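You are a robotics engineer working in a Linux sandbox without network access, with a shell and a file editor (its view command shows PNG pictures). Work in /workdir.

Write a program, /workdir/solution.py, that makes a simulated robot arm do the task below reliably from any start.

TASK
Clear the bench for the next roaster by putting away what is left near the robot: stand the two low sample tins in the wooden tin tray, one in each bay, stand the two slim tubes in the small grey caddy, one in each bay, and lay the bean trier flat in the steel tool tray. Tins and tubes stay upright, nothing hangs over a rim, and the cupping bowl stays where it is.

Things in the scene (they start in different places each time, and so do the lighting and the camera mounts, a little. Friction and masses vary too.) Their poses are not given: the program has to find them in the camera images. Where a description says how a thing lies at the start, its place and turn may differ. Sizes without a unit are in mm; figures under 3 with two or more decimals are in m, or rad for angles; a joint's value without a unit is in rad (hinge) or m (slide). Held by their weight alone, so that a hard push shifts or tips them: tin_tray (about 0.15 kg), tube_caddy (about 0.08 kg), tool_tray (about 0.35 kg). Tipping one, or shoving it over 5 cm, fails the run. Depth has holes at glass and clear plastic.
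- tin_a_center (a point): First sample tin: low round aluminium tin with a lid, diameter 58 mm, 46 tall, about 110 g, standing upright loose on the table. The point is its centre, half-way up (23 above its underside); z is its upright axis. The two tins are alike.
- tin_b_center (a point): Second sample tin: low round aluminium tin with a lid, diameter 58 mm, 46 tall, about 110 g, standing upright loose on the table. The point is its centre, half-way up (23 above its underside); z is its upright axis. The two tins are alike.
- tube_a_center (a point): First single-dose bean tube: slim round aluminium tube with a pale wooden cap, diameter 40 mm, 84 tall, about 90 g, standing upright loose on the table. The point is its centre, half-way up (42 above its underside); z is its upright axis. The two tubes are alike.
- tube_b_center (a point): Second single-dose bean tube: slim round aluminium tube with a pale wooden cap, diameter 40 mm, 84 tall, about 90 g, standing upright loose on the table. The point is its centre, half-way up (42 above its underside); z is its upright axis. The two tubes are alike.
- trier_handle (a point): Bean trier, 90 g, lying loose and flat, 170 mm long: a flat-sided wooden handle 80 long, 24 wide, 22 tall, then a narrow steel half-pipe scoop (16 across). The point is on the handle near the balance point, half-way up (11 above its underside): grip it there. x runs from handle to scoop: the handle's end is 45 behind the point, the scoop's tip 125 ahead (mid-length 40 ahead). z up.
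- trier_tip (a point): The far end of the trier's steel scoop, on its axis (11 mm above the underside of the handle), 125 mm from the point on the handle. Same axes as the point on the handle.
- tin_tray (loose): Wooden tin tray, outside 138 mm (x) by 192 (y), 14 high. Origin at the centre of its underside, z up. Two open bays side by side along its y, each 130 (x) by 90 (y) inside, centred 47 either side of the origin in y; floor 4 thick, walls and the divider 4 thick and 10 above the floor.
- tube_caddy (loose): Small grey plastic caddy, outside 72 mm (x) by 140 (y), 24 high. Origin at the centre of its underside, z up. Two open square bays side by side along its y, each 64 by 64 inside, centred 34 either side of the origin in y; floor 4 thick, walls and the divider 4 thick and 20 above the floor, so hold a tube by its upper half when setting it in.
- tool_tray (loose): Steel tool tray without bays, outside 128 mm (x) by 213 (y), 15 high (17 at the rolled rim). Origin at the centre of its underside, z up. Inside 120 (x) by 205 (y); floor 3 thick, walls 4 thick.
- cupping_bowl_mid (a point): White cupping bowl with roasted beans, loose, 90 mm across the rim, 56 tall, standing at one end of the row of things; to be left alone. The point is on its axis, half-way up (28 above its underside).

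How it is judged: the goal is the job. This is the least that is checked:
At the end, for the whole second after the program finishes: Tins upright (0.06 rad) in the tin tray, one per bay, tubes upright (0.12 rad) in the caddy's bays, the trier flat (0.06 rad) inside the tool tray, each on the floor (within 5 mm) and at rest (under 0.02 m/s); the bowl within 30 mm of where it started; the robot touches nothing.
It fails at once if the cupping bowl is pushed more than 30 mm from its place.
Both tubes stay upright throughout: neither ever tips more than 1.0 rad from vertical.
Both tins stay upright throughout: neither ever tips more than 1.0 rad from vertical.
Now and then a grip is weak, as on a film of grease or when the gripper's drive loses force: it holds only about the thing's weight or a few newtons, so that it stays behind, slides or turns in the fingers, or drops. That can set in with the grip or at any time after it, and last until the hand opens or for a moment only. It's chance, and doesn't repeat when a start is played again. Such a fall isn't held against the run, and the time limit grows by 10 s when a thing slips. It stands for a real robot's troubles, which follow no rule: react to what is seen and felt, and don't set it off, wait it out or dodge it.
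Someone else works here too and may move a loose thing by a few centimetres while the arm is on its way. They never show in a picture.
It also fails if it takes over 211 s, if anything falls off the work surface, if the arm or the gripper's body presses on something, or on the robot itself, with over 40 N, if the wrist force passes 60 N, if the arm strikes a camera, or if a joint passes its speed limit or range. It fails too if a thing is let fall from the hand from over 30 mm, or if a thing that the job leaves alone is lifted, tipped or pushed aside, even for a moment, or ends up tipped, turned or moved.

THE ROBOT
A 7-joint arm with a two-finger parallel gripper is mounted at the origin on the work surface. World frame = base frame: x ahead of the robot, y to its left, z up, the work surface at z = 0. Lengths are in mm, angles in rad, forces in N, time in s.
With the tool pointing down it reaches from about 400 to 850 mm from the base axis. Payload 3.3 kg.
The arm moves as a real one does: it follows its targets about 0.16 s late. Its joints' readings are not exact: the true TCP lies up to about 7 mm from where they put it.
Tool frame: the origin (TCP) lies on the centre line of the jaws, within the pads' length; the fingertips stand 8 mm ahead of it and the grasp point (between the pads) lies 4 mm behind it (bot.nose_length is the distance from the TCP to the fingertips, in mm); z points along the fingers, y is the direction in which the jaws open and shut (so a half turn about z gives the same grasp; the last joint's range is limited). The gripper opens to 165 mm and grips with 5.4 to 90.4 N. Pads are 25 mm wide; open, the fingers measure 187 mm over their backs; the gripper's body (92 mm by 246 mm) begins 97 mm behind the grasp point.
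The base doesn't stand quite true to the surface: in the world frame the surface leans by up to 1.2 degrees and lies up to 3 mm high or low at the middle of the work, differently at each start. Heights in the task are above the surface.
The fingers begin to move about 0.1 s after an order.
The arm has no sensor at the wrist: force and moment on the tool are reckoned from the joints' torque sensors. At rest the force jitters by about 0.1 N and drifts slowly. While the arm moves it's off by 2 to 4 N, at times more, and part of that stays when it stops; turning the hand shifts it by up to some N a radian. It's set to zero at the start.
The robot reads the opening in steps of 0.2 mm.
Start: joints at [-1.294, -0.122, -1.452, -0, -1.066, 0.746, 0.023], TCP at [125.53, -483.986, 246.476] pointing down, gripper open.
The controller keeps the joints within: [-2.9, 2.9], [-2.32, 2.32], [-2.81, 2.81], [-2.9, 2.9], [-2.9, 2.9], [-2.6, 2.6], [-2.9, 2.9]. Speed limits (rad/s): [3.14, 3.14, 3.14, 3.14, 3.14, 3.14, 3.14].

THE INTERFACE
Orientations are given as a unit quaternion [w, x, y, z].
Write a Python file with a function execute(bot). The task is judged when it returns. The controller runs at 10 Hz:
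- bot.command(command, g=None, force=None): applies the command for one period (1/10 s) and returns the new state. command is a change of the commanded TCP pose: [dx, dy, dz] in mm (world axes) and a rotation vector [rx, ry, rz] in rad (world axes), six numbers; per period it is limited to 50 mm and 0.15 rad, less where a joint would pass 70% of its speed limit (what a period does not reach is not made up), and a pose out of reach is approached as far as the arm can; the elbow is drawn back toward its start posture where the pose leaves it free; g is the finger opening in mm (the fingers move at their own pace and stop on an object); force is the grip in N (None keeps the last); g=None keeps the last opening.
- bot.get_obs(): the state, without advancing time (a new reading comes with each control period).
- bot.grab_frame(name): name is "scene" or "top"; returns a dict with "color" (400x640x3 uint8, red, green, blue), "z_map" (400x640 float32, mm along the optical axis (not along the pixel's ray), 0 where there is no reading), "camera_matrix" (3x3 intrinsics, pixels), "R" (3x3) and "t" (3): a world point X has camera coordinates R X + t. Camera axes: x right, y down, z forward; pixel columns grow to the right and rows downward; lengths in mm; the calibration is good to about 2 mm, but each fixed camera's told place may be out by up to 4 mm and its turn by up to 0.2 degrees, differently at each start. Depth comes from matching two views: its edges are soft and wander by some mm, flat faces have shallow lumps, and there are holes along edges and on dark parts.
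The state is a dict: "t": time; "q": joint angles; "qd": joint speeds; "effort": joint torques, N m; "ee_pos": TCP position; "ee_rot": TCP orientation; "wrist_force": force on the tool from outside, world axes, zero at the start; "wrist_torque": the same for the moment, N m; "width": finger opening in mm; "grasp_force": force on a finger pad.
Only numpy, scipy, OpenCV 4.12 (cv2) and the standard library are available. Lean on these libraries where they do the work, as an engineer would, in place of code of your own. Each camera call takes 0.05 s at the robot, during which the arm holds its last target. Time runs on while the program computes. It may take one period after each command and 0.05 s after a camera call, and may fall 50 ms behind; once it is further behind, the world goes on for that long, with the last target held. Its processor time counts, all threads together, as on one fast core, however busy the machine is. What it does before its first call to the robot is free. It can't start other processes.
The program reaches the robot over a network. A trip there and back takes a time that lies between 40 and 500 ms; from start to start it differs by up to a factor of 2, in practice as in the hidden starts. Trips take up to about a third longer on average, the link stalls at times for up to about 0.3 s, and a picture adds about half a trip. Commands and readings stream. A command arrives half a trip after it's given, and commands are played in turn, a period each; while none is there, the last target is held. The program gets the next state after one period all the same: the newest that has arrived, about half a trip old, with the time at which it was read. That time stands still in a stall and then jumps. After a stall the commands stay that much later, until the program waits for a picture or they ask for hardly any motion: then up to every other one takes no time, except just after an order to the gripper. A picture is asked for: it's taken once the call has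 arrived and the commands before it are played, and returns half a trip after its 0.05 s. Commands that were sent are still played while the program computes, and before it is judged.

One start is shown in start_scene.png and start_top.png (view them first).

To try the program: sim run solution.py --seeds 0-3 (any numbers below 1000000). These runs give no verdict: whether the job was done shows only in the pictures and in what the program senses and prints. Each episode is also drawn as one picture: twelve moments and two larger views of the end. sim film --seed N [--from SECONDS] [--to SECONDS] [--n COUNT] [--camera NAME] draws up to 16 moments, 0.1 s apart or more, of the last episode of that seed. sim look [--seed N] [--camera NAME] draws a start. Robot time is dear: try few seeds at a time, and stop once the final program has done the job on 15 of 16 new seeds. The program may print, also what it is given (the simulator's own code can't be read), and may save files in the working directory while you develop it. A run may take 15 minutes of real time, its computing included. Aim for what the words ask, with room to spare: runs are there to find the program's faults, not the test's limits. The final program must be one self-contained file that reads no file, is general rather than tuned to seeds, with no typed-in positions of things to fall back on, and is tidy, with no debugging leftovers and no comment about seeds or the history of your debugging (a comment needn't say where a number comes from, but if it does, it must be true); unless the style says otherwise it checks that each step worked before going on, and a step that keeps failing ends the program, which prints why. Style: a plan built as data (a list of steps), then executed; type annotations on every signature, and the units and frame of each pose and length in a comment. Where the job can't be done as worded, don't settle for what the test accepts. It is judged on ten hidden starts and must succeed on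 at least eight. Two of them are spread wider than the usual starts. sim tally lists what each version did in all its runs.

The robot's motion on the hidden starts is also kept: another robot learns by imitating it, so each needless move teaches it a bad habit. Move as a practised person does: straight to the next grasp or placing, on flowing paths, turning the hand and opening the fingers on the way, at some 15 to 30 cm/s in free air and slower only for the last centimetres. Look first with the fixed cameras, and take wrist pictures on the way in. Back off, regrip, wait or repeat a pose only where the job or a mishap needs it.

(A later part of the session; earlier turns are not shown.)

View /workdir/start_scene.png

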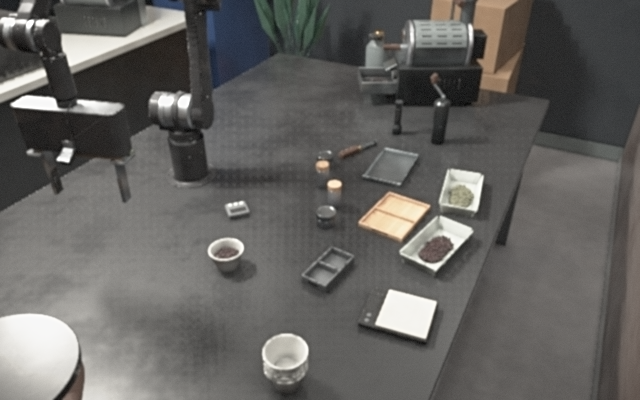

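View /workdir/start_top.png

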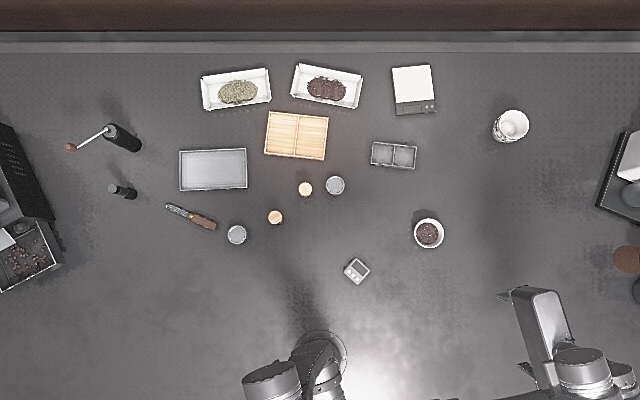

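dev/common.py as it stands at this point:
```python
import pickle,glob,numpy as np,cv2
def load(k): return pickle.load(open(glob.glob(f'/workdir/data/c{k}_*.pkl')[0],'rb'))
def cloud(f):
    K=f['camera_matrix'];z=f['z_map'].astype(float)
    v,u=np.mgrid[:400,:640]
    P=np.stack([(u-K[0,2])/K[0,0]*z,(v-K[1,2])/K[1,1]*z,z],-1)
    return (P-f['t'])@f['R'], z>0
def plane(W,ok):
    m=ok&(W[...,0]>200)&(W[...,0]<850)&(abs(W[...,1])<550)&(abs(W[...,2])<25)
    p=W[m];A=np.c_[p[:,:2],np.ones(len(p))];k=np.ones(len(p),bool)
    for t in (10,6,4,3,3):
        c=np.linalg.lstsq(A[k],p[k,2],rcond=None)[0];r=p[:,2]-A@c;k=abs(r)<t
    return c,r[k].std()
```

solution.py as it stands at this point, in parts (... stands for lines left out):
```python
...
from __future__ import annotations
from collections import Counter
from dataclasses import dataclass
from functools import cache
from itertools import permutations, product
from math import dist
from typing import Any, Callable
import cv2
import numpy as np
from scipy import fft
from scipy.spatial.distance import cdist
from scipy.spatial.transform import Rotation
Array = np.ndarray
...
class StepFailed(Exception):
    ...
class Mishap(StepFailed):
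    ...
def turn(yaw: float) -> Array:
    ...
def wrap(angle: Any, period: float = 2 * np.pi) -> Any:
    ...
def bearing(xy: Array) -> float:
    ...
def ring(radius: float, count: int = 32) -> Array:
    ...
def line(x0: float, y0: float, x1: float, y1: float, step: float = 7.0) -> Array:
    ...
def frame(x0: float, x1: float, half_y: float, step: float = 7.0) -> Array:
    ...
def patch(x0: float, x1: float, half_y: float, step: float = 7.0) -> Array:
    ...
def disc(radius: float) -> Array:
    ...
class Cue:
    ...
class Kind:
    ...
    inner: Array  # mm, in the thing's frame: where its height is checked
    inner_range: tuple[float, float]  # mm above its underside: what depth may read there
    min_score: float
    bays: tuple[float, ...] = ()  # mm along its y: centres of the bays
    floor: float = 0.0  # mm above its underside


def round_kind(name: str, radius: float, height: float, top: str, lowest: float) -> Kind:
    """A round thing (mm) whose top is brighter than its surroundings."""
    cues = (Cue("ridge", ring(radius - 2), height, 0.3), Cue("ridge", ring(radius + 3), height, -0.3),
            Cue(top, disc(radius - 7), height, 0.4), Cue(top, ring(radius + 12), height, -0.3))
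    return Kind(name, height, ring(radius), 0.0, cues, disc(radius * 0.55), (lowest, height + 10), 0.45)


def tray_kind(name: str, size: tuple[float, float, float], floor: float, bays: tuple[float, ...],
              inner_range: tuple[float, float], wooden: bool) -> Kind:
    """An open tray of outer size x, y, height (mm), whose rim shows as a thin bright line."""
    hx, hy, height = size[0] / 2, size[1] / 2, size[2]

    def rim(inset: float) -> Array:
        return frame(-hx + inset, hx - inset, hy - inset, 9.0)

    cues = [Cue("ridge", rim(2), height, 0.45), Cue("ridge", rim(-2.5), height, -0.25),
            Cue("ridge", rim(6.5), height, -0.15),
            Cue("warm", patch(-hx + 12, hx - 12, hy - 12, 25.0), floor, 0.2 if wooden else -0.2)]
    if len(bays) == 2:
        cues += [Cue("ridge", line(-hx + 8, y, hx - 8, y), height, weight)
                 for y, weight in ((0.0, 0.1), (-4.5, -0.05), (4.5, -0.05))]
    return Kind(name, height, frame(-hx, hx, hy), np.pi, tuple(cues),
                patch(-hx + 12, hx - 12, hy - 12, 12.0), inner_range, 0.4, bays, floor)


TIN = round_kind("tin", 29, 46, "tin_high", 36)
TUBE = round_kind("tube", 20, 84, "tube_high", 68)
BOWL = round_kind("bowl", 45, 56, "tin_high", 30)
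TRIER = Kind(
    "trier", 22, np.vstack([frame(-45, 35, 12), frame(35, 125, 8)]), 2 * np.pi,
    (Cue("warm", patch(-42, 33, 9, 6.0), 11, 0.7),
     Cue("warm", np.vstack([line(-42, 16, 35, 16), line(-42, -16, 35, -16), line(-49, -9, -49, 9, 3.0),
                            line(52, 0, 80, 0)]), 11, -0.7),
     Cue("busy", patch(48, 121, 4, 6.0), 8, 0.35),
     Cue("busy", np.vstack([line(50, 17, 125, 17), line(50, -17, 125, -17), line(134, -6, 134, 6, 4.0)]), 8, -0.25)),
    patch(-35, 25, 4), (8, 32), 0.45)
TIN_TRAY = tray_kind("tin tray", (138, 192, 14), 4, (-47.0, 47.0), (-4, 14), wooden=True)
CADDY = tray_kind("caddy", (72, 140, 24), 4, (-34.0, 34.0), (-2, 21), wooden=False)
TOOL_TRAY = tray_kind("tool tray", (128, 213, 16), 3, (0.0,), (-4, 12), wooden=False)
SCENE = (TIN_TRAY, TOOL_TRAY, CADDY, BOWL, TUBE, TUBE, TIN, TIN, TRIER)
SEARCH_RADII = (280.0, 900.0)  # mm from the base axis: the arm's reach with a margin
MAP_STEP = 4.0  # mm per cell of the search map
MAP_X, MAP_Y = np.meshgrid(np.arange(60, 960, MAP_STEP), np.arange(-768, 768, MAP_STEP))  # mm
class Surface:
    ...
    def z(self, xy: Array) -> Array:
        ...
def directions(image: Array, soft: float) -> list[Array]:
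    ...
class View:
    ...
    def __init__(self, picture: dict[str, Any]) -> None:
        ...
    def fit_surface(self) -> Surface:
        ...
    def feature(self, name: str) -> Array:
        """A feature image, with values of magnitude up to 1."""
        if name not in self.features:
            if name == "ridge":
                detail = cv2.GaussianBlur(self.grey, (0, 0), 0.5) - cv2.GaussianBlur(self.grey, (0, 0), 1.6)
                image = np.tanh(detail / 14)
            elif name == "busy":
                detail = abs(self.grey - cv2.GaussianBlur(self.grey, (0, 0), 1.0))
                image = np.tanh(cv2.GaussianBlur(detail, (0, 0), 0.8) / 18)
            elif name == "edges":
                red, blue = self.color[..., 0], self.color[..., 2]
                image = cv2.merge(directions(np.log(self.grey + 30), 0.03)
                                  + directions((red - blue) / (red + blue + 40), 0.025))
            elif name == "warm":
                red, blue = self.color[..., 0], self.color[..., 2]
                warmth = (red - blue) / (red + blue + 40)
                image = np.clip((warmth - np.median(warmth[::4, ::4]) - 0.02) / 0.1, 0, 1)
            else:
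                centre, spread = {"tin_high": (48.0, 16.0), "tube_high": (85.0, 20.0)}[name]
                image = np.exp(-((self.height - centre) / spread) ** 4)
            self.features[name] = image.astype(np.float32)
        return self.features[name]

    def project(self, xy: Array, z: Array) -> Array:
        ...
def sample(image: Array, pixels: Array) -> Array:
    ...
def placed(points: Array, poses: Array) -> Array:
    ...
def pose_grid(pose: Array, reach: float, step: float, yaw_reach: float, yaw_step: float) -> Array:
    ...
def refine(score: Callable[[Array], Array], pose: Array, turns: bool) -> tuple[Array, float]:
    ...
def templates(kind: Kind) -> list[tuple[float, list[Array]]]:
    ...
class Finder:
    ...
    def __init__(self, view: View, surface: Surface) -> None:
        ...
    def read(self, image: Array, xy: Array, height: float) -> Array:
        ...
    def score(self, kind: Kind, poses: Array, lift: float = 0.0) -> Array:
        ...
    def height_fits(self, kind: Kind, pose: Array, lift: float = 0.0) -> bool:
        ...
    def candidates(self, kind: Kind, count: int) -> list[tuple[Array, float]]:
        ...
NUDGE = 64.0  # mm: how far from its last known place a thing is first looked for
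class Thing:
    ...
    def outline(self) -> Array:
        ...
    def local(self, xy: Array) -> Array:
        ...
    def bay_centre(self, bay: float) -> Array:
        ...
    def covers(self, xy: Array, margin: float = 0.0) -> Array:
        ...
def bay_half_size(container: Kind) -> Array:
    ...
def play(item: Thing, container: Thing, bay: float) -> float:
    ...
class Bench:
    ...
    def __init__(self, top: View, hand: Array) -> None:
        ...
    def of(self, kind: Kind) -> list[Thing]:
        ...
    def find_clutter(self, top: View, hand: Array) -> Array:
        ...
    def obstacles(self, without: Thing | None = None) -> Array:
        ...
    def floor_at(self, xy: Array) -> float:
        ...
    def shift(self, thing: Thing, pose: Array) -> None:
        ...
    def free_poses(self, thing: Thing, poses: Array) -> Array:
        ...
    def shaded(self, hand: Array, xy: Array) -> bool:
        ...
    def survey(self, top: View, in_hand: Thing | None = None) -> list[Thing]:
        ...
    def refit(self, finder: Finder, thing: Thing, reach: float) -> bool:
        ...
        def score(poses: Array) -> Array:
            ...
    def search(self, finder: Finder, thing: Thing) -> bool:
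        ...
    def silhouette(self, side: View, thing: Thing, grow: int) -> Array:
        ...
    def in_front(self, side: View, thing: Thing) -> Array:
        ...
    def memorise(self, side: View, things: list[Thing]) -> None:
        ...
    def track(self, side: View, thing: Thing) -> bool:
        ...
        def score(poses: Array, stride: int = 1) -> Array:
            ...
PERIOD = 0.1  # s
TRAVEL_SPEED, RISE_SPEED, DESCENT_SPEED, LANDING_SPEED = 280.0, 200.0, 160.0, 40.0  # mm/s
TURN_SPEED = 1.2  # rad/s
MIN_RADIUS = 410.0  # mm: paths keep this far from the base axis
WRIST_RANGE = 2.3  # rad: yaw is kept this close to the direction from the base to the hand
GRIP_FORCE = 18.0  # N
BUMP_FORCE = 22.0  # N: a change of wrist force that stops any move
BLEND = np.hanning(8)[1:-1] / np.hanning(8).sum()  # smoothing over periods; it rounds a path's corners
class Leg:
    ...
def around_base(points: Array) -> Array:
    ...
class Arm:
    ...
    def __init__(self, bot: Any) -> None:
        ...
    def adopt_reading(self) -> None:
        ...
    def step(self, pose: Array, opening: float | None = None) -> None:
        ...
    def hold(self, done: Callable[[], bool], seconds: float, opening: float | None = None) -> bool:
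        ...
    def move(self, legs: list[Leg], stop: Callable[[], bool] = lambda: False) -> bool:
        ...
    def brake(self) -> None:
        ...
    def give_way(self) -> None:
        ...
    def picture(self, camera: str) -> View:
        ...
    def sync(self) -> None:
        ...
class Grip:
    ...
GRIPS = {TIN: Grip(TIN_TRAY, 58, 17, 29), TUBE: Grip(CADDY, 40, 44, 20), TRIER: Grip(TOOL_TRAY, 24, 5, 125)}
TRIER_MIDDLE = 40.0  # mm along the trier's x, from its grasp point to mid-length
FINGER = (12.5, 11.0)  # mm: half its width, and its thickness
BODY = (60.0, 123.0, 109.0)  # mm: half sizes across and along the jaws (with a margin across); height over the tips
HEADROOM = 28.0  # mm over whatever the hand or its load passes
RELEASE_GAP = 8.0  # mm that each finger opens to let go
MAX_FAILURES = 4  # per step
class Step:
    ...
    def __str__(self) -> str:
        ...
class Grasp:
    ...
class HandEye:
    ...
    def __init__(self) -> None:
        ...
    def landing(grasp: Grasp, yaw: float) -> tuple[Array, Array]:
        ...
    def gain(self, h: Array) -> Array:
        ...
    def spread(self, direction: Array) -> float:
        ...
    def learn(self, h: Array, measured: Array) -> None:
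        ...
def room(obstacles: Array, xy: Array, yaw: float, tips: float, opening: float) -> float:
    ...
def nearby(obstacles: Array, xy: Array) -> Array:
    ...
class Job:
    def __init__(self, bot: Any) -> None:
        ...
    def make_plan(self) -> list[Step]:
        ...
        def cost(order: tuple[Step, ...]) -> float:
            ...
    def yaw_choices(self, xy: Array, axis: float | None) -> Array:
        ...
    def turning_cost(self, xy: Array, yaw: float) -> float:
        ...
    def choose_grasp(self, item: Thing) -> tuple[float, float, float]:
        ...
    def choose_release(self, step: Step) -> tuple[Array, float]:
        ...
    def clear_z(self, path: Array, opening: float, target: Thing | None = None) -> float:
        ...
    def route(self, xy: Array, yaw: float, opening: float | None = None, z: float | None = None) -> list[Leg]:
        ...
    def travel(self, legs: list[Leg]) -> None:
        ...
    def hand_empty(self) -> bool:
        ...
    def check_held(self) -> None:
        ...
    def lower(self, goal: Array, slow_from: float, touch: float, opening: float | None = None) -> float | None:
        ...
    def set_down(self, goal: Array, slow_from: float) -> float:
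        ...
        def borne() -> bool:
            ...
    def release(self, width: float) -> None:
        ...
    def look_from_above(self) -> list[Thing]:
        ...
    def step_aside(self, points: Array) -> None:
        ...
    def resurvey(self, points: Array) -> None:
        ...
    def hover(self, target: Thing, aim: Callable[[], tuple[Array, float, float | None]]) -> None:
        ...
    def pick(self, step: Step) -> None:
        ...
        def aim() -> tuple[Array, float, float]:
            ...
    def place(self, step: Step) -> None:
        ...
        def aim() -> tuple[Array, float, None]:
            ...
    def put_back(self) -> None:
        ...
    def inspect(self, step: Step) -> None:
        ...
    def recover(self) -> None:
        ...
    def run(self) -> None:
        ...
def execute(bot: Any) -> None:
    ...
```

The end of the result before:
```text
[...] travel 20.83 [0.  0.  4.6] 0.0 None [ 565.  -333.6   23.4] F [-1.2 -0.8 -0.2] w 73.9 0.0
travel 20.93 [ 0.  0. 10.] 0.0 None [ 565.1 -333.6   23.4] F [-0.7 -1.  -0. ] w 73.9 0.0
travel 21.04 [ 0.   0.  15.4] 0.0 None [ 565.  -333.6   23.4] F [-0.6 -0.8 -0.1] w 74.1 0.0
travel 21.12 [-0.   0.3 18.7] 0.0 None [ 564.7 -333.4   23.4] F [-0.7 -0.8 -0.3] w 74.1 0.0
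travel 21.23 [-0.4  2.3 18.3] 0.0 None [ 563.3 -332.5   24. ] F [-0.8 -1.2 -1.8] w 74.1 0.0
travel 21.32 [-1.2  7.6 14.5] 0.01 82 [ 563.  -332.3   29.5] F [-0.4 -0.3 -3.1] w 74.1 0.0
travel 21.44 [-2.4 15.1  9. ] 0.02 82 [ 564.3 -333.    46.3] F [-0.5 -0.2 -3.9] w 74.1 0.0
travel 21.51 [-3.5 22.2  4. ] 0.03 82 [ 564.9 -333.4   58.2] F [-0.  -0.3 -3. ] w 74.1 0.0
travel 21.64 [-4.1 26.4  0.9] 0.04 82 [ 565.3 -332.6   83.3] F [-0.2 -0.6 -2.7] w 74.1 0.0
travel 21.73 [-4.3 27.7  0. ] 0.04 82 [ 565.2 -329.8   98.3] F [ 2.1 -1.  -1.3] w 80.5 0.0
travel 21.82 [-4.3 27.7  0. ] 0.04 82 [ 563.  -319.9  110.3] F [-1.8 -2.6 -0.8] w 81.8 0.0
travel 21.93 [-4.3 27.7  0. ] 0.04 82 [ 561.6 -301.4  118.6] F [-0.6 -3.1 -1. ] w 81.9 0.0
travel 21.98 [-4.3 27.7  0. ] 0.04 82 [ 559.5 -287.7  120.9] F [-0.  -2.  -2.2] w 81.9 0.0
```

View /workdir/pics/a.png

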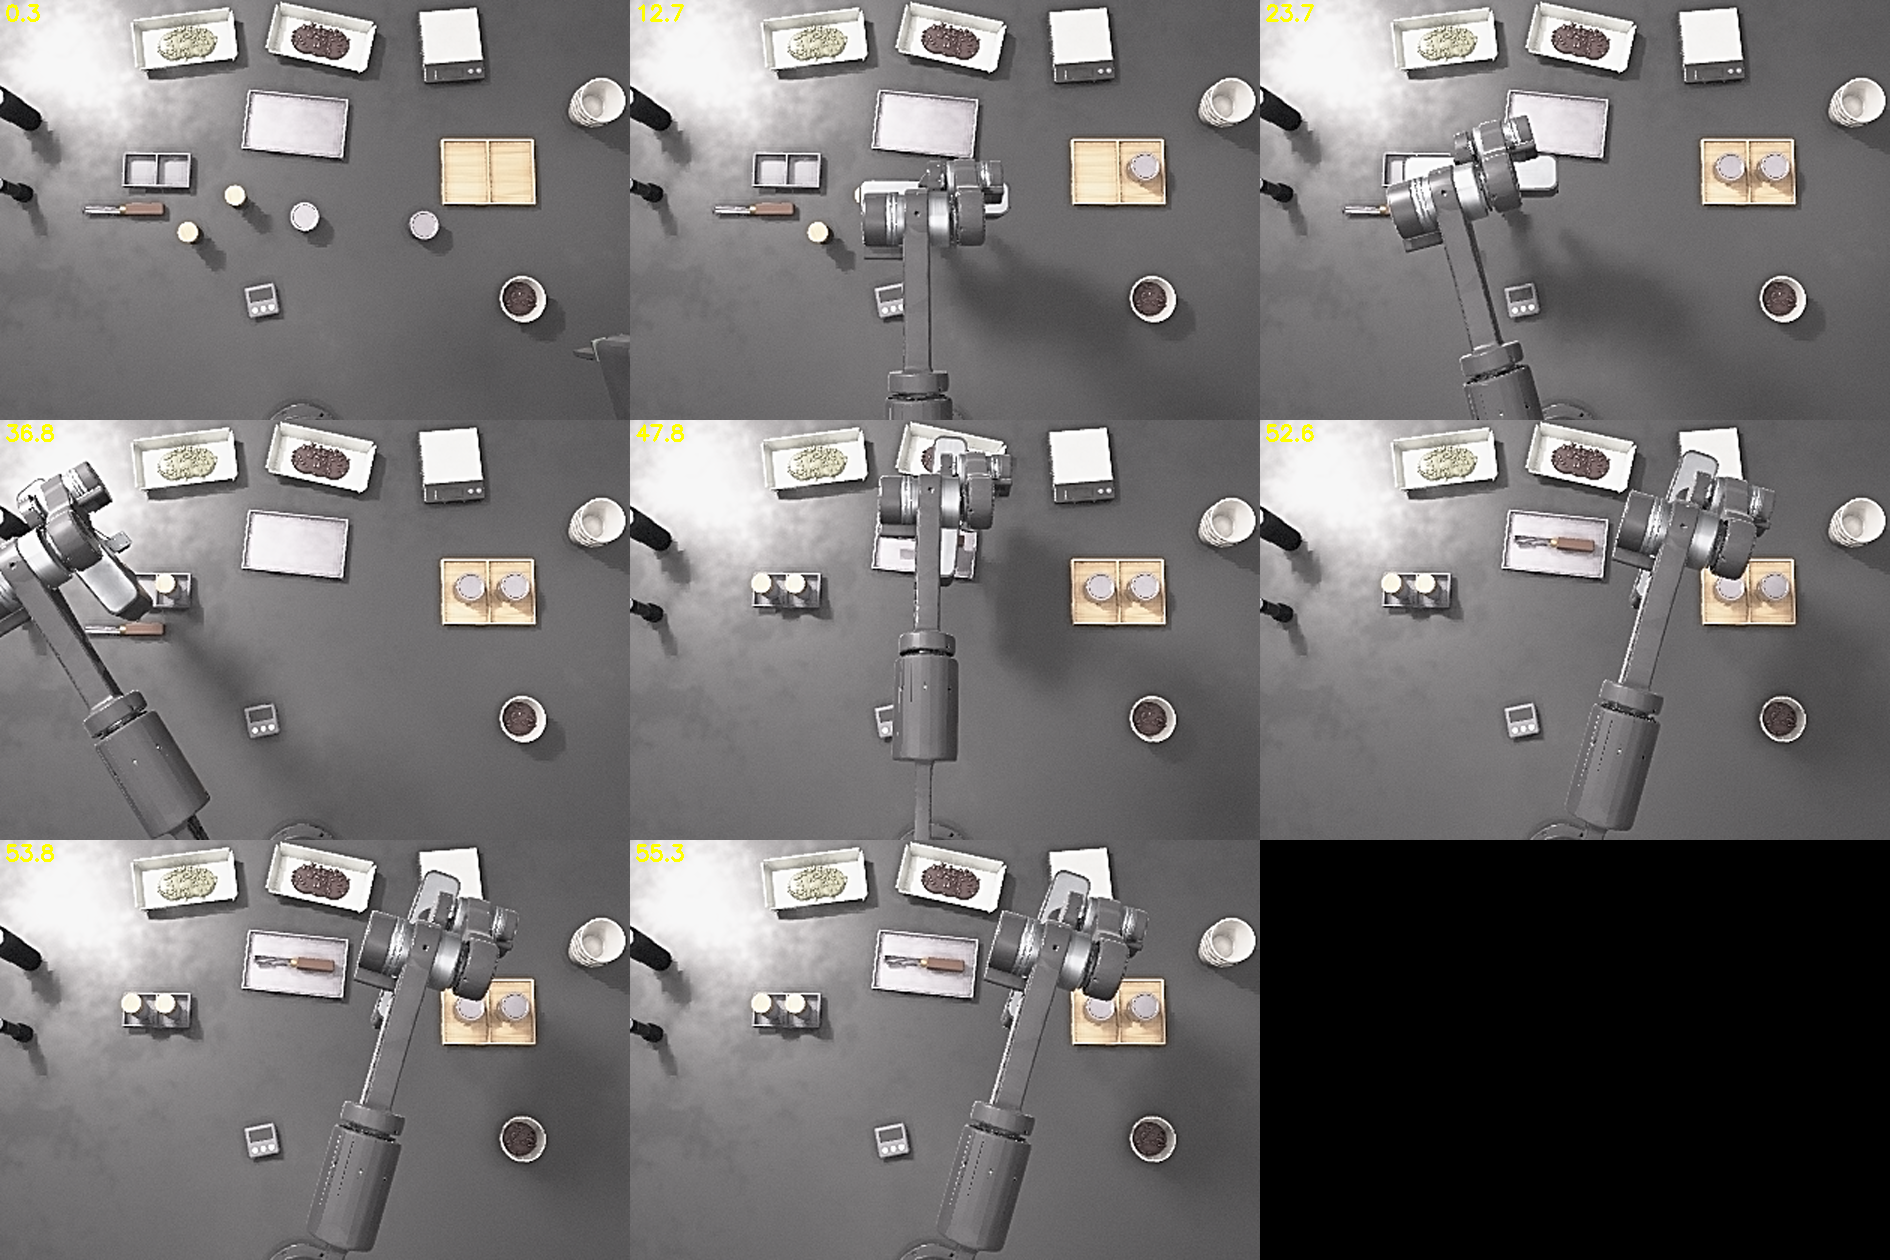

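```bash
cd /workdir/dev; cat > t3.py <<'E'
import sys;sys.path.insert(0,'/workdir')
from common import *
from solution import *
for run in sys.argv[1:]:
  d=pickle.load(open(f'../runs/{run}.pkl','rb'));P=[p for p in d['pics'] if p[1]=='top']
  B=Bench(View(P[0][3]),P[0][2]['ee_pos'])
  for p in P:
    v=View(p[3]);F=Finder(v,B.surface);o=[]
    for k in (TUBE,TIN,TRIER):
        hf=F.height_fits;F.height_fits=lambda *a:True
        c=F.candidates(k,4);F.height_fits=hf
        for q,sc in c[:SCENE.count(k)]:
            l=B.floor_at(q[:2]);h=F.read(v.height,placed(k.inner,q),k.height+l)
            if sc>.4:o.append(f"{k.name}{q.round(2) if k is TRIER else q[:2].round(1)} {sc:.2f} h={np.percentile(h,40)-l:.0f}")
    print(round(p[2]['t'],1),*o,sep=' | ')
E
python3 t3.py 181250 181427
```

```text
0.3 | tube[418.6 232. ] 0.94 h=84 | tube[493.4 142. ] 0.88 h=79 | tin[ 447.4 -238.6] 0.90 h=44 | tin[459.4   3.4] 0.88 h=41 | trier[469.4  340.     1.58] 0.76 h=19
12.7 | tube[418.5 232. ] 0.93 h=81 | tin[ 572.5 -424.5] 0.60 h=40 | trier[469.4  340.     1.58] 0.75 h=19
23.7 | tin[ 572.5 -424.5] 0.62 h=40 | tin[ 569.5 -333.5] 0.59 h=44 | trier[ 5.36e+02 -4.70e+02 -6.00e-02] 0.62 h=1
36.8 | tube[555.5 283.5] 0.65 h=57 | tin[ 573.1 -424.6] 0.63 h=42 | tin[ 569.5 -333.5] 0.60 h=46 | trier[469.4  340.     1.58] 0.72 h=18
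47.8 | tube[554.  351.4] 0.85 h=80 | tube[555.5 283.5] 0.77 h=74 | tin[ 570.  -333.5] 0.64 h=43 | tin[ 572.5 -424.5] 0.62 h=43 | trier[ 5.36e+02 -4.70e+02 -5.00e-02] 0.62 h=1
52.6 | tube[554.5 351.4] 0.86 h=79 | tube[555.5 283.5] 0.66 h=57 | tin[ 569.4 -333.4] 0.56 h=48 | tin[ 572. -424.] 0.52 h=39 | trier[660.   -11.1    1.47] 0.80 h=16
53.8 | tube[554.  351.4] 0.81 h=75 | tube[555.5 283.5] 0.69 h=63 | tin[ 571.5 -424. ] 0.54 h=42 | tin[ 568.9 -333.5] 0.49 h=49 | trier[660.   -11.1    1.47] 0.80 h=16
55.3 | tube[554.  351.4] 0.83 h=78 | tube[555.4 283.4] 0.70 h=66 | tin[ 568.9 -333.4] 0.54 h=49 | tin[ 573.  -424.5] 0.53 h=40 | trier[660.   -11.1    1.47] 0.81 h=16
0.3 | tube[436.5  16. ] 0.94 h=83 | tube[412.  101.5] 0.89 h=76 | tin[ 393.1 -174.9] 0.94 h=46 | tin[509.1 264.6] 0.87 h=45 | trier[426.9  448.6    5.07] 0.60 h=17
14.5 | tube[436.  16.] 0.95 h=81 | tube[412.  101.5] 0.91 h=79 | tin[ 512.  -364.6] 0.61 h=41 | trier[ 569.5  -374.4     1.61] 0.58 h=-3
25.9 | tin[ 496.  -282.5] 0.66 h=46 | tin[ 512.  -364.6] 0.60 h=39 | trier[426.9  449.1    5.07] 0.60 h=18
37.8 | tube[412. 102.] 0.86 h=77 | tube[629.5 365.4] 0.75 h=72 | tin[ 512.  -364.6] 0.65 h=38 | tin[ 496.  -282.5] 0.64 h=44 | trier[427.5  441.1    5.07] 0.65 h=19
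48.6 | tube[629.4 365.4] 0.77 h=76 | tin[ 496.  -282.5] 0.63 h=43 | tin[ 512.  -364.6] 0.60 h=40 | trier[570.    64.1    4.69] 0.69 h=12
54.1 | tin[ 496.  -282.5] 0.67 h=44 | tin[ 512.  -364.6] 0.62 h=40 | trier[570.    64.     4.67] 0.72 h=17
60.0 | tube[628. 292.] 0.82 h=84 | tube[629.5 365.4] 0.78 h=77 | tin[ 496.  -282.5] 0.65 h=42 | tin[ 512.  -365.1] 0.61 h=43 | trier[570.    64.     4.67] 0.73 h=15
```

```bash
cd /workdir/dev; cat > t4.py <<'E'
import sys;sys.path.insert(0,'/workdir')
from common import *
from solution import *
fr=[load(k)['top'] for k in range(12)]
for run in sys.argv[1:]:
  d=pickle.load(open(f'../runs/{run}.pkl','rb'));fr.append([p for p in d['pics'] if p[1]=='top'][-1][3])
ims=[]
for f in fr:
    v=View(f);F=Finder(v,Surface(v.surface.slope,np.array([520.,0])));q,sc=F.candidates(TRIER,3)[0]
    X,Y=np.meshgrid(np.arange(-70,150,.33),np.arange(-30,30,.33));xy=placed(np.c_[X.ravel(),Y.ravel()],q).reshape(*X.shape,2)
    im=F.read(v.color,xy,11).astype('u1');w=(F.read(v.feature('warm'),xy,11)*255).astype('u1');im=np.hstack([im,cv2.merge([w]*3)])
    for o in (0,X.shape[1]):
      for x0,x1,h in((-45,35,12),(35,125,8)): cv2.rectangle(im,(o+int((x0+70)/.33),int((30-h)/.33)),(o+int((x1+70)/.33),int((30+h)/.33)),(0,255,0))
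    ims.append(im)
ims+=[ims[0]*0]*(len(ims)%2)
g=np.vstack([np.hstack(ims[i:i+2]) for i in range(0,len(ims),2)]);cv2.imwrite('../pics/a.png',cv2.resize(g[...,::-1],None,fx=.7,fy=.7,interpolation=cv2.INTER_AREA))
E
python3 t4.py 181250 181427 181724
```

View /workdir/pics/a.png

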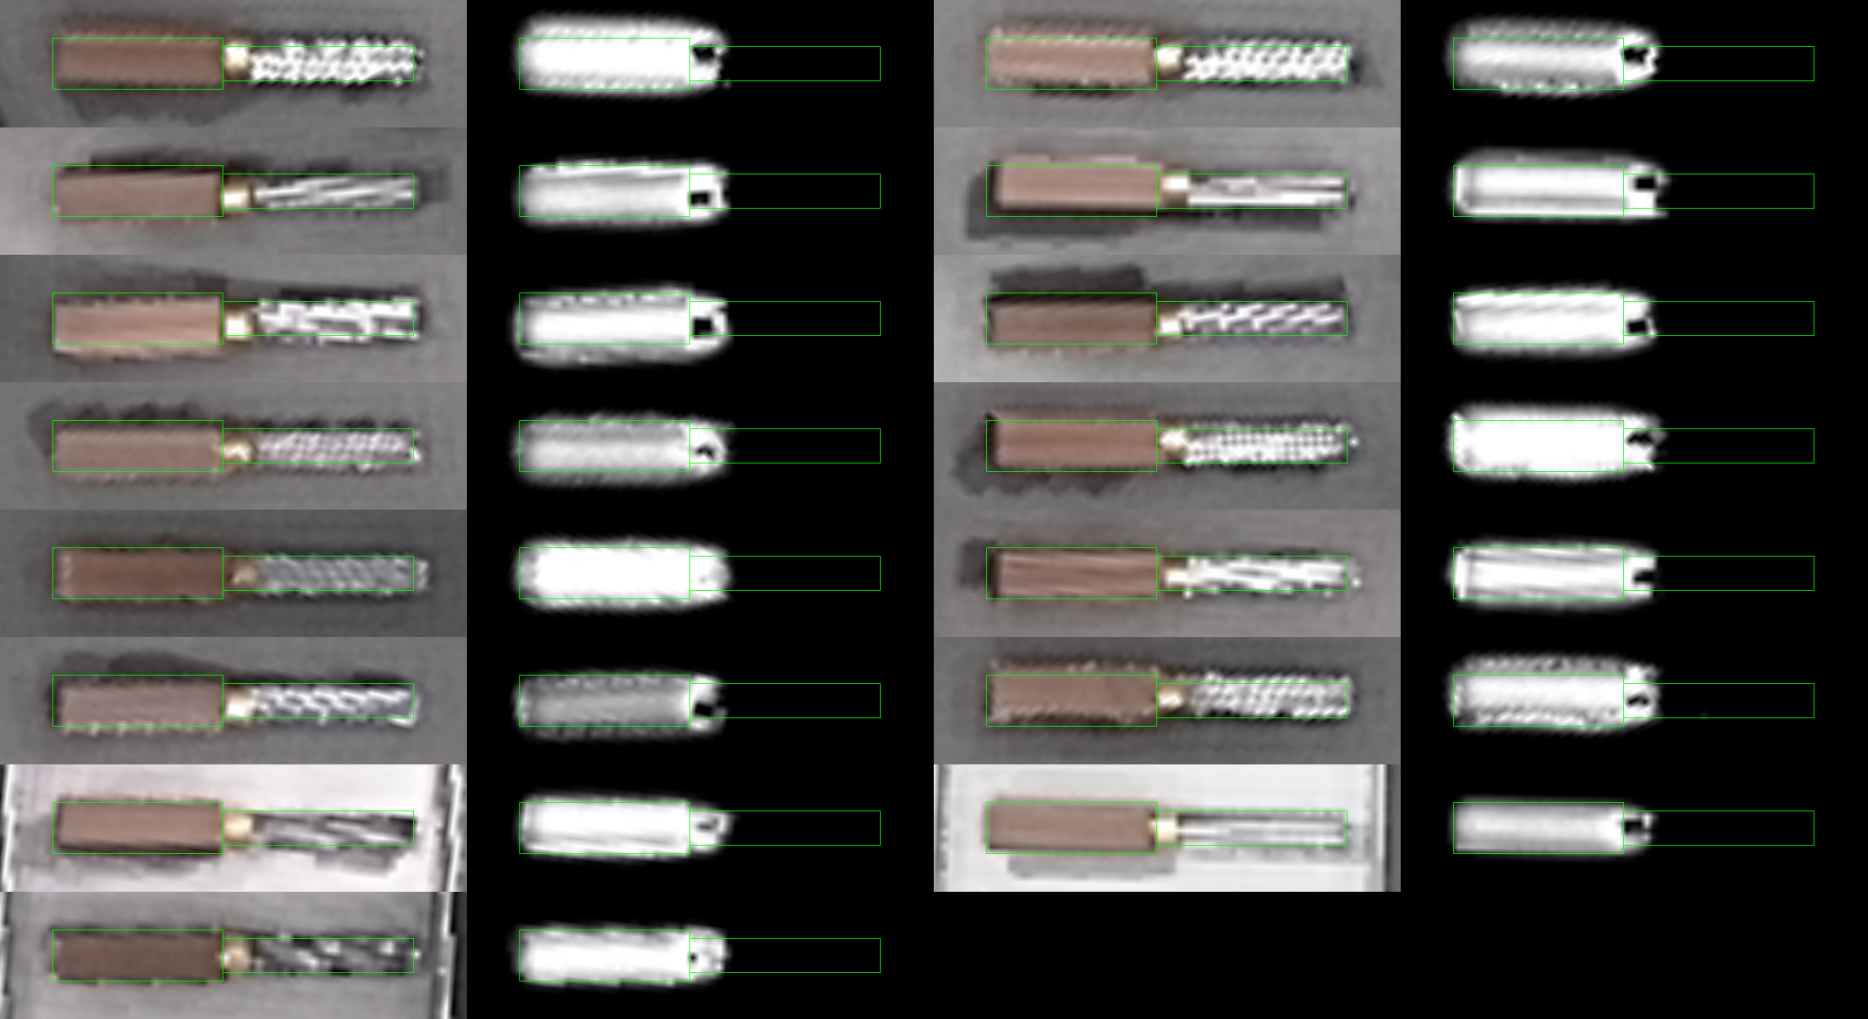

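```bash
cd /workdir; python3 - <<'E'
s=open('solution.py').read()
def rep(a,b):
    global s
    assert s.count(a)==1,(s.count(a),a)
    s=s.replace(a,b)
rep('''def round_kind(name: str, radius: float, height: float, top: str, lowest: float) -> Kind:
    """A round thing (mm) whose top is brighter than its surroundings."""
    cues = (Cue("ridge", ring(radius - 2), height, 0.3), Cue("ridge", ring(radius + 3), height, -0.3),
            Cue(top, disc(radius - 7), height, 0.4), Cue(top, ring(radius + 12), height, -0.3))
    return Kind(name, height, ring(radius), 0.0, cues, disc(radius * 0.55), (lowest, height + 10), 0.45)
''','''def round_kind(name: str, radius: float, height: float, rim: str, level: str, lowest: float) -> Kind:
    """A round thing (mm) with a bright edge in the rim feature and a top that shows in the level feature."""
    cues = (Cue(rim, ring(radius - 2), height, 0.3), Cue(rim, ring(radius + 3), height, -0.3),
            Cue(level, disc(radius - 7), height, 0.4), Cue(level, ring(radius + 12), height, -0.3))
    return Kind(name, height, ring(radius), 0.0, cues, disc(radius * 0.55), (lowest, height + 12), 0.5)
''')
rep('round_kind("tin", 29, 46, "tin_high", 36)','round_kind("tin", 29, 46, "blue_ridge", "tin_high", 28)')
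rep('round_kind("tube", 20, 84, "tube_high", 68)','round_kind("tube", 20, 84, "red_ridge", "tube_high", 42)')
rep('round_kind("bowl", 45, 56, "tin_high", 30)','round_kind("bowl", 45, 56, "ridge", "tin_high", 28)')
rep('''            if name == "ridge":
                detail = cv2.GaussianBlur(self.grey, (0, 0), 0.5) - cv2.GaussianBlur(self.grey, (0, 0), 1.6)
''','''            red, blue = self.color[..., 0], self.color[..., 2]
            if name.endswith("ridge"):
                source = {"ridge": self.grey, "red_ridge": red, "blue_ridge": blue}[name]
                detail = cv2.GaussianBlur(source, (0, 0), 0.5) - cv2.GaussianBlur(source, (0, 0), 1.6)
''')
rep('''"edges":
                red, blue = self.color[..., 0], self.color[..., 2]
''','''"edges":
''')
rep('''                red, blue = self.color[..., 0], self.color[..., 2]
                warmth = (red - blue) / (red + blue + 40)
                image = np.clip((warmth - np.median(warmth[::4, ::4]) - 0.02) / 0.1, 0, 1)
''','''                warmth = red - blue
                image = np.tanh(np.maximum(warmth - np.median(warmth[::4, ::4]) - 4, 0) / 24)
''')
rep('"tube_high": (85.0, 20.0)','"tube_high": (86.0, 30.0)')
rep('''    (Cue("warm", patch(-42, 33, 9, 6.0), 11, 0.7),
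     Cue("warm", np.vstack([line(-42, 16, 35, 16), line(-42, -16, 35, -16), line(-49, -9, -49, 9, 3.0),
                            line(52, 0, 80, 0)]), 11, -0.7),''','''    (Cue("warm", np.vstack([patch(-43, 33, 11, 5.4), line(45, -4, 45, 4, 2.0)]), 16, 0.75),
     Cue("warm", np.vstack([line(-42, 17, 35, 17), line(-42, -17, 35, -17), line(-49, -9, -49, 9, 4.0),
                            line(54, 0, 80, 0)]), 16, -0.6),''')
rep('''    patch(-35, 25, 4), (8, 32), 0.45)''','''    patch(-35, 25, 4), (6, 40), 0.45)''')
open('solution.py','w').write(s)
E
cd dev; python3 t3.py 181250 181427|cut -c1-230;  python3 t4.py 181250 181427 181724
cat > t5.py <<'E'
import sys;sys.path.insert(0,'/workdir')
from common import *
from solution import *
data=[]
for run in sys.argv[1:]:
  d=pickle.load(open(f'../runs/{run}.pkl','rb'))
  if run=='0': f0,f1=d['pics'][0][4],d['pics'][-1][4]
  else: P=[p[3] for p in d['pics'] if p[1]=='top'];f0,f1=P[0],P[-1]
  B=Bench(View(f0),np.array([125.,-484,246]));F=Finder(View(f1),B.surface)
  L=[l[3] for l in d['log']];rows=[];a=None
  def hp(o): R=Rotation.from_quat(np.roll(o['ee_rot'],-1)).as_matrix();return o['ee_pos'][:2],-R[:2,0]/np.hypot(*R[:2,0])
  for i in range(1,len(L)):
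    if L[i]['grasp_force']>1>=L[i-1]['grasp_force']: a=L[i]
    if L[i]['grasp_force']<1<=L[i-1]['grasp_force'] and L[i]['width']>a['width']:
        cp,xp=hp(a);cq,xq=hp(L[i-1]);it=min(B.things,key=lambda t:dist(t.pose[:2],cp))
        if dist(it.pose[:2],cp)>16 or it.kind not in GRIPS: continue
        G=pose_grid(np.r_[cq,it.pose[2]+bearing(xq)-bearing(xp)],24,3,0,1);q,sc=refine(lambda x:F.score(it.kind,x,4),G[F.score(it.kind,G,4).argmax()],it.kind is TRIER)
        if sc>.5: rows.append((it.kind.name,cp,xp,cq,xq,q[:2]-cq-xq*(xp@(it.pose[:2]-cp))))
  data.append(rows)
def Bm(xy):
    r=xy/np.hypot(*xy);c=(xy-[450,0])/400
    return np.c_[np.eye(2),r,[-r[1],r[0]],c,[-c[1],c[0]]]
from scipy.optimize import minimize
def ev(sig,show=False):
    nll=0
    for rows in data:
        P=np.diag(np.array([sig[0],sig[0],sig[1],sig[2],sig[3],sig[4],sig[5]])**2);x=np.zeros(7);o=[]
        for n,cp,xp,cq,xq,m in rows:
            H=np.c_[Bm(cq)-np.outer(xq,xp)@Bm(cp),[-xq[1],xq[0]]];R=np.eye(2)*sig[6]**2+(n=='trier')*np.outer(xq,xq)*sig[7]**2
            S=H@P@H.T+R;v=m-H@x;nll+=.5*v@np.linalg.solve(S,v)+.5*np.log(np.linalg.det(S));K=P@H.T@np.linalg.inv(S);x=x+K@v;P=P-K@H@P;o.append(f'{n}{v.round(1)}')
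        if show: print(*o,'|',x.round(1))
    return nll
for sig in ([5,0,0,0,0,0,1.8,2],[4,3,3,1.5,1,0,1,2]): print(sig,ev(sig,True))
r=minimize(ev,[4,3,3,1.5,1,1,1,2],method='Nelder-Mead',options=dict(maxfev=2500));print(abs(r.x).round(1),ev(r.x,True))
E
python3 t5.py 0 181250 181427 181724
```

View /workdir/pics/a.png

```text
0.3 | tube[418.6 232. ] 0.94 h=84 | tube[493.4 142. ] 0.91 h=79 | tin[ 447.4 -238.6] 0.90 h=44 | tin[459.4   3.4] 0.88 h=41 | trier[472.5  344.5    1.61] 0.73 h=19
12.7 | tube[418.5 232. ] 0.94 h=81 | tube[ 670.  -552.9] 0.43 h=75 | tin[ 572.5 -424.5] 0.63 h=40 | trier[472.5  344.5    1.61] 0.73 h=18
23.7 | tube[ 670.  -553.4] 0.43 h=72 | tin[ 572.5 -424.5] 0.65 h=40 | tin[ 569.5 -333.5] 0.61 h=44 | trier[ 621.9  -424.      1.44] 0.59 h=-1
36.8 | tube[555.5 283.5] 0.69 h=57 | tube[ 670.  -552.9] 0.42 h=74 | tin[ 572.6 -424.6] 0.65 h=42 | tin[ 570.  -333.5] 0.62 h=45 | trier[472.5  344.6    1.61] 0.70 h=19
47.8 | tube[554.  351.4] 0.85 h=80 | tube[555.5 283.5] 0.78 h=74 | tin[ 570.  -333.5] 0.65 h=43 | tin[ 572.5 -424.5] 0.64 h=43 | trier[ 621.9  -424.      1.44] 0.59 h=-2
52.6 | tube[554.5 351.4] 0.86 h=79 | tube[555.4 283.4] 0.69 h=58 | tin[ 569.4 -333.4] 0.57 h=48 | tin[ 572. -424.] 0.54 h=39 | trier[660.6  -10.9    1.47] 0.71 h=16
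53.8 | tube[554.  351.4] 0.83 h=75 | tube[555.5 283.5] 0.73 h=63 | tin[ 571.5 -424. ] 0.56 h=42 | tin[ 568.9 -333.5] 0.50 h=49 | trier[660.6  -11.6    1.47] 0.70 h=16
55.3 | tube[554.  351.4] 0.84 h=78 | tube[555.4 283.5] 0.74 h=66 | tin[ 573.  -424.5] 0.55 h=40 | tin[ 569.4 -333.5] 0.54 h=49 | trier[660.5  -11.     1.47] 0.71 h=16
0.3 | tube[436.5  16. ] 0.95 h=83 | tube[412.  101.5] 0.92 h=76 | tin[ 393.1 -174.9] 0.94 h=46 | tin[509.1 264.6] 0.87 h=45 | trier[424.   445.4    5.12] 0.70 h=19
14.5 | tube[436.5  16. ] 0.95 h=81 | tube[412.  101.5] 0.94 h=79 | tin[ 512.  -364.6] 0.63 h=41 | trier[ 567.4 -372.     1.6] 0.61 h=-4
25.9 | tin[ 496.  -282.5] 0.69 h=46 | tin[ 512.  -364.6] 0.62 h=39 | trier[424.   444.9    5.12] 0.70 h=18
37.8 | tube[412. 102.] 0.90 h=77 | tube[629.5 365.4] 0.79 h=72 | tin[ 512.  -364.6] 0.68 h=38 | tin[ 496.  -282.5] 0.65 h=44 | trier[426.5  440.     5.09] 0.65 h=19
48.6 | tube[629.4 365.4] 0.78 h=76 | tin[ 496.  -282.5] 0.65 h=43 | tin[ 512.  -364.6] 0.62 h=40 | trier[568.5   64.     4.69] 0.66 h=14
54.1 | tube[ 669.5 -530. ] 0.40 h=55 | tin[ 496.  -282.5] 0.69 h=44 | tin[ 512.  -364.6] 0.65 h=40 | trier[568.5   63.5    4.69] 0.71 h=16
60.0 | tube[628.  291.5] 0.82 h=84 | tube[629.5 365.4] 0.80 h=77 | tin[ 496.  -282.5] 0.67 h=42 | tin[ 512.  -365.1] 0.64 h=43 | trier[568.5  64.    4.7] 0.71 h=15
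tin[ 5.3 -1.8] tube[-0.4  2.2] tube[1.7 5.4] trier[ 1.5 -0.8] | [6.3 6.7 0.  0.  0.  0.  0. ]
tin[1.4 2.9] tube[-0.2  0.3] tube[-1.   0.4] trier[ 2.1 -3.3] | [3.  1.2 0.  0.  0.  0.  0. ]
tin[4.6 7.7] tin[-0.3 -3.9] tube[-1.3  4.9] trier[-3.  -3.5] tube[-2.8  0.8] | [-1.   9.1  0.   0.   0.   0.   0. ]
tin[0.1 0.8] trier[ 9.7 -2.5] tube[-1.   1.5] | [7.7 5.1 0.  0.  0.  0.  0. ]
[5, 0, 0, 0, 0, 0, 1.8, 2] 48.03238362873231
tin[ 5.3 -1.8] tube[-0.4  0.9] tube[1.1 2.1] trier[0.4 1.4] | [3.3 2.6 3.1 2.  0.5 0.3 0. ]
tin[1.4 2.9] tube[ 0.1 -0.6] tube[-0.5  1.2] trier[ 1.4 -3.3] | [ 1.9 -0.2  1.7  1.3 -0.2  0.3  0. ]
tin[4.6 7.7] tin[-1.5 -1.3] tube[-0.1  4.1] trier[-1.6 -2.5] tube[-1.   0.5] | [-1.7  7.   1.   3.7 -0.1  1.   0. ]
tin[0.1 0.8] trier[ 9.3 -1.8] tube[-1.3  1.4] | [ 4.8 -0.3  2.4  3.1  0.3  1.   0. ]
[4, 3, 3, 1.5, 1, 0, 1, 2] 38.00495471098703
tin[ 5.3 -1.8] tube[-0.7  1.4] tube[0.9 0.3] trier[0.2 1.3] | [3.8 3.9 2.9 0.3 0.  1.5 0. ]
tin[1.4 2.9] tube[ 0.2 -0.3] tube[-0.5  0.8] trier[ 1.2 -3.5] | [ 2.5  0.7  1.1  0.1 -0.   1.3 -0. ]
tin[4.6 7.7] tin[-2.2 -1.5] tube[0.2 2.8] trier[-1.5 -2.4] tube[-0.5 -0.7] | [-1.2  8.7  0.4  1.4 -0.   2.4 -0. ]
tin[0.1 0.8] trier[ 7.7 -2.8] tube[-1.   0.3] | [ 4.9  0.1  2.2  1.5  0.   3.  -0. ]
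[4.3 2.1 1.6 0.  2.3 0.  0.5 2.4] 31.249020278409464
```

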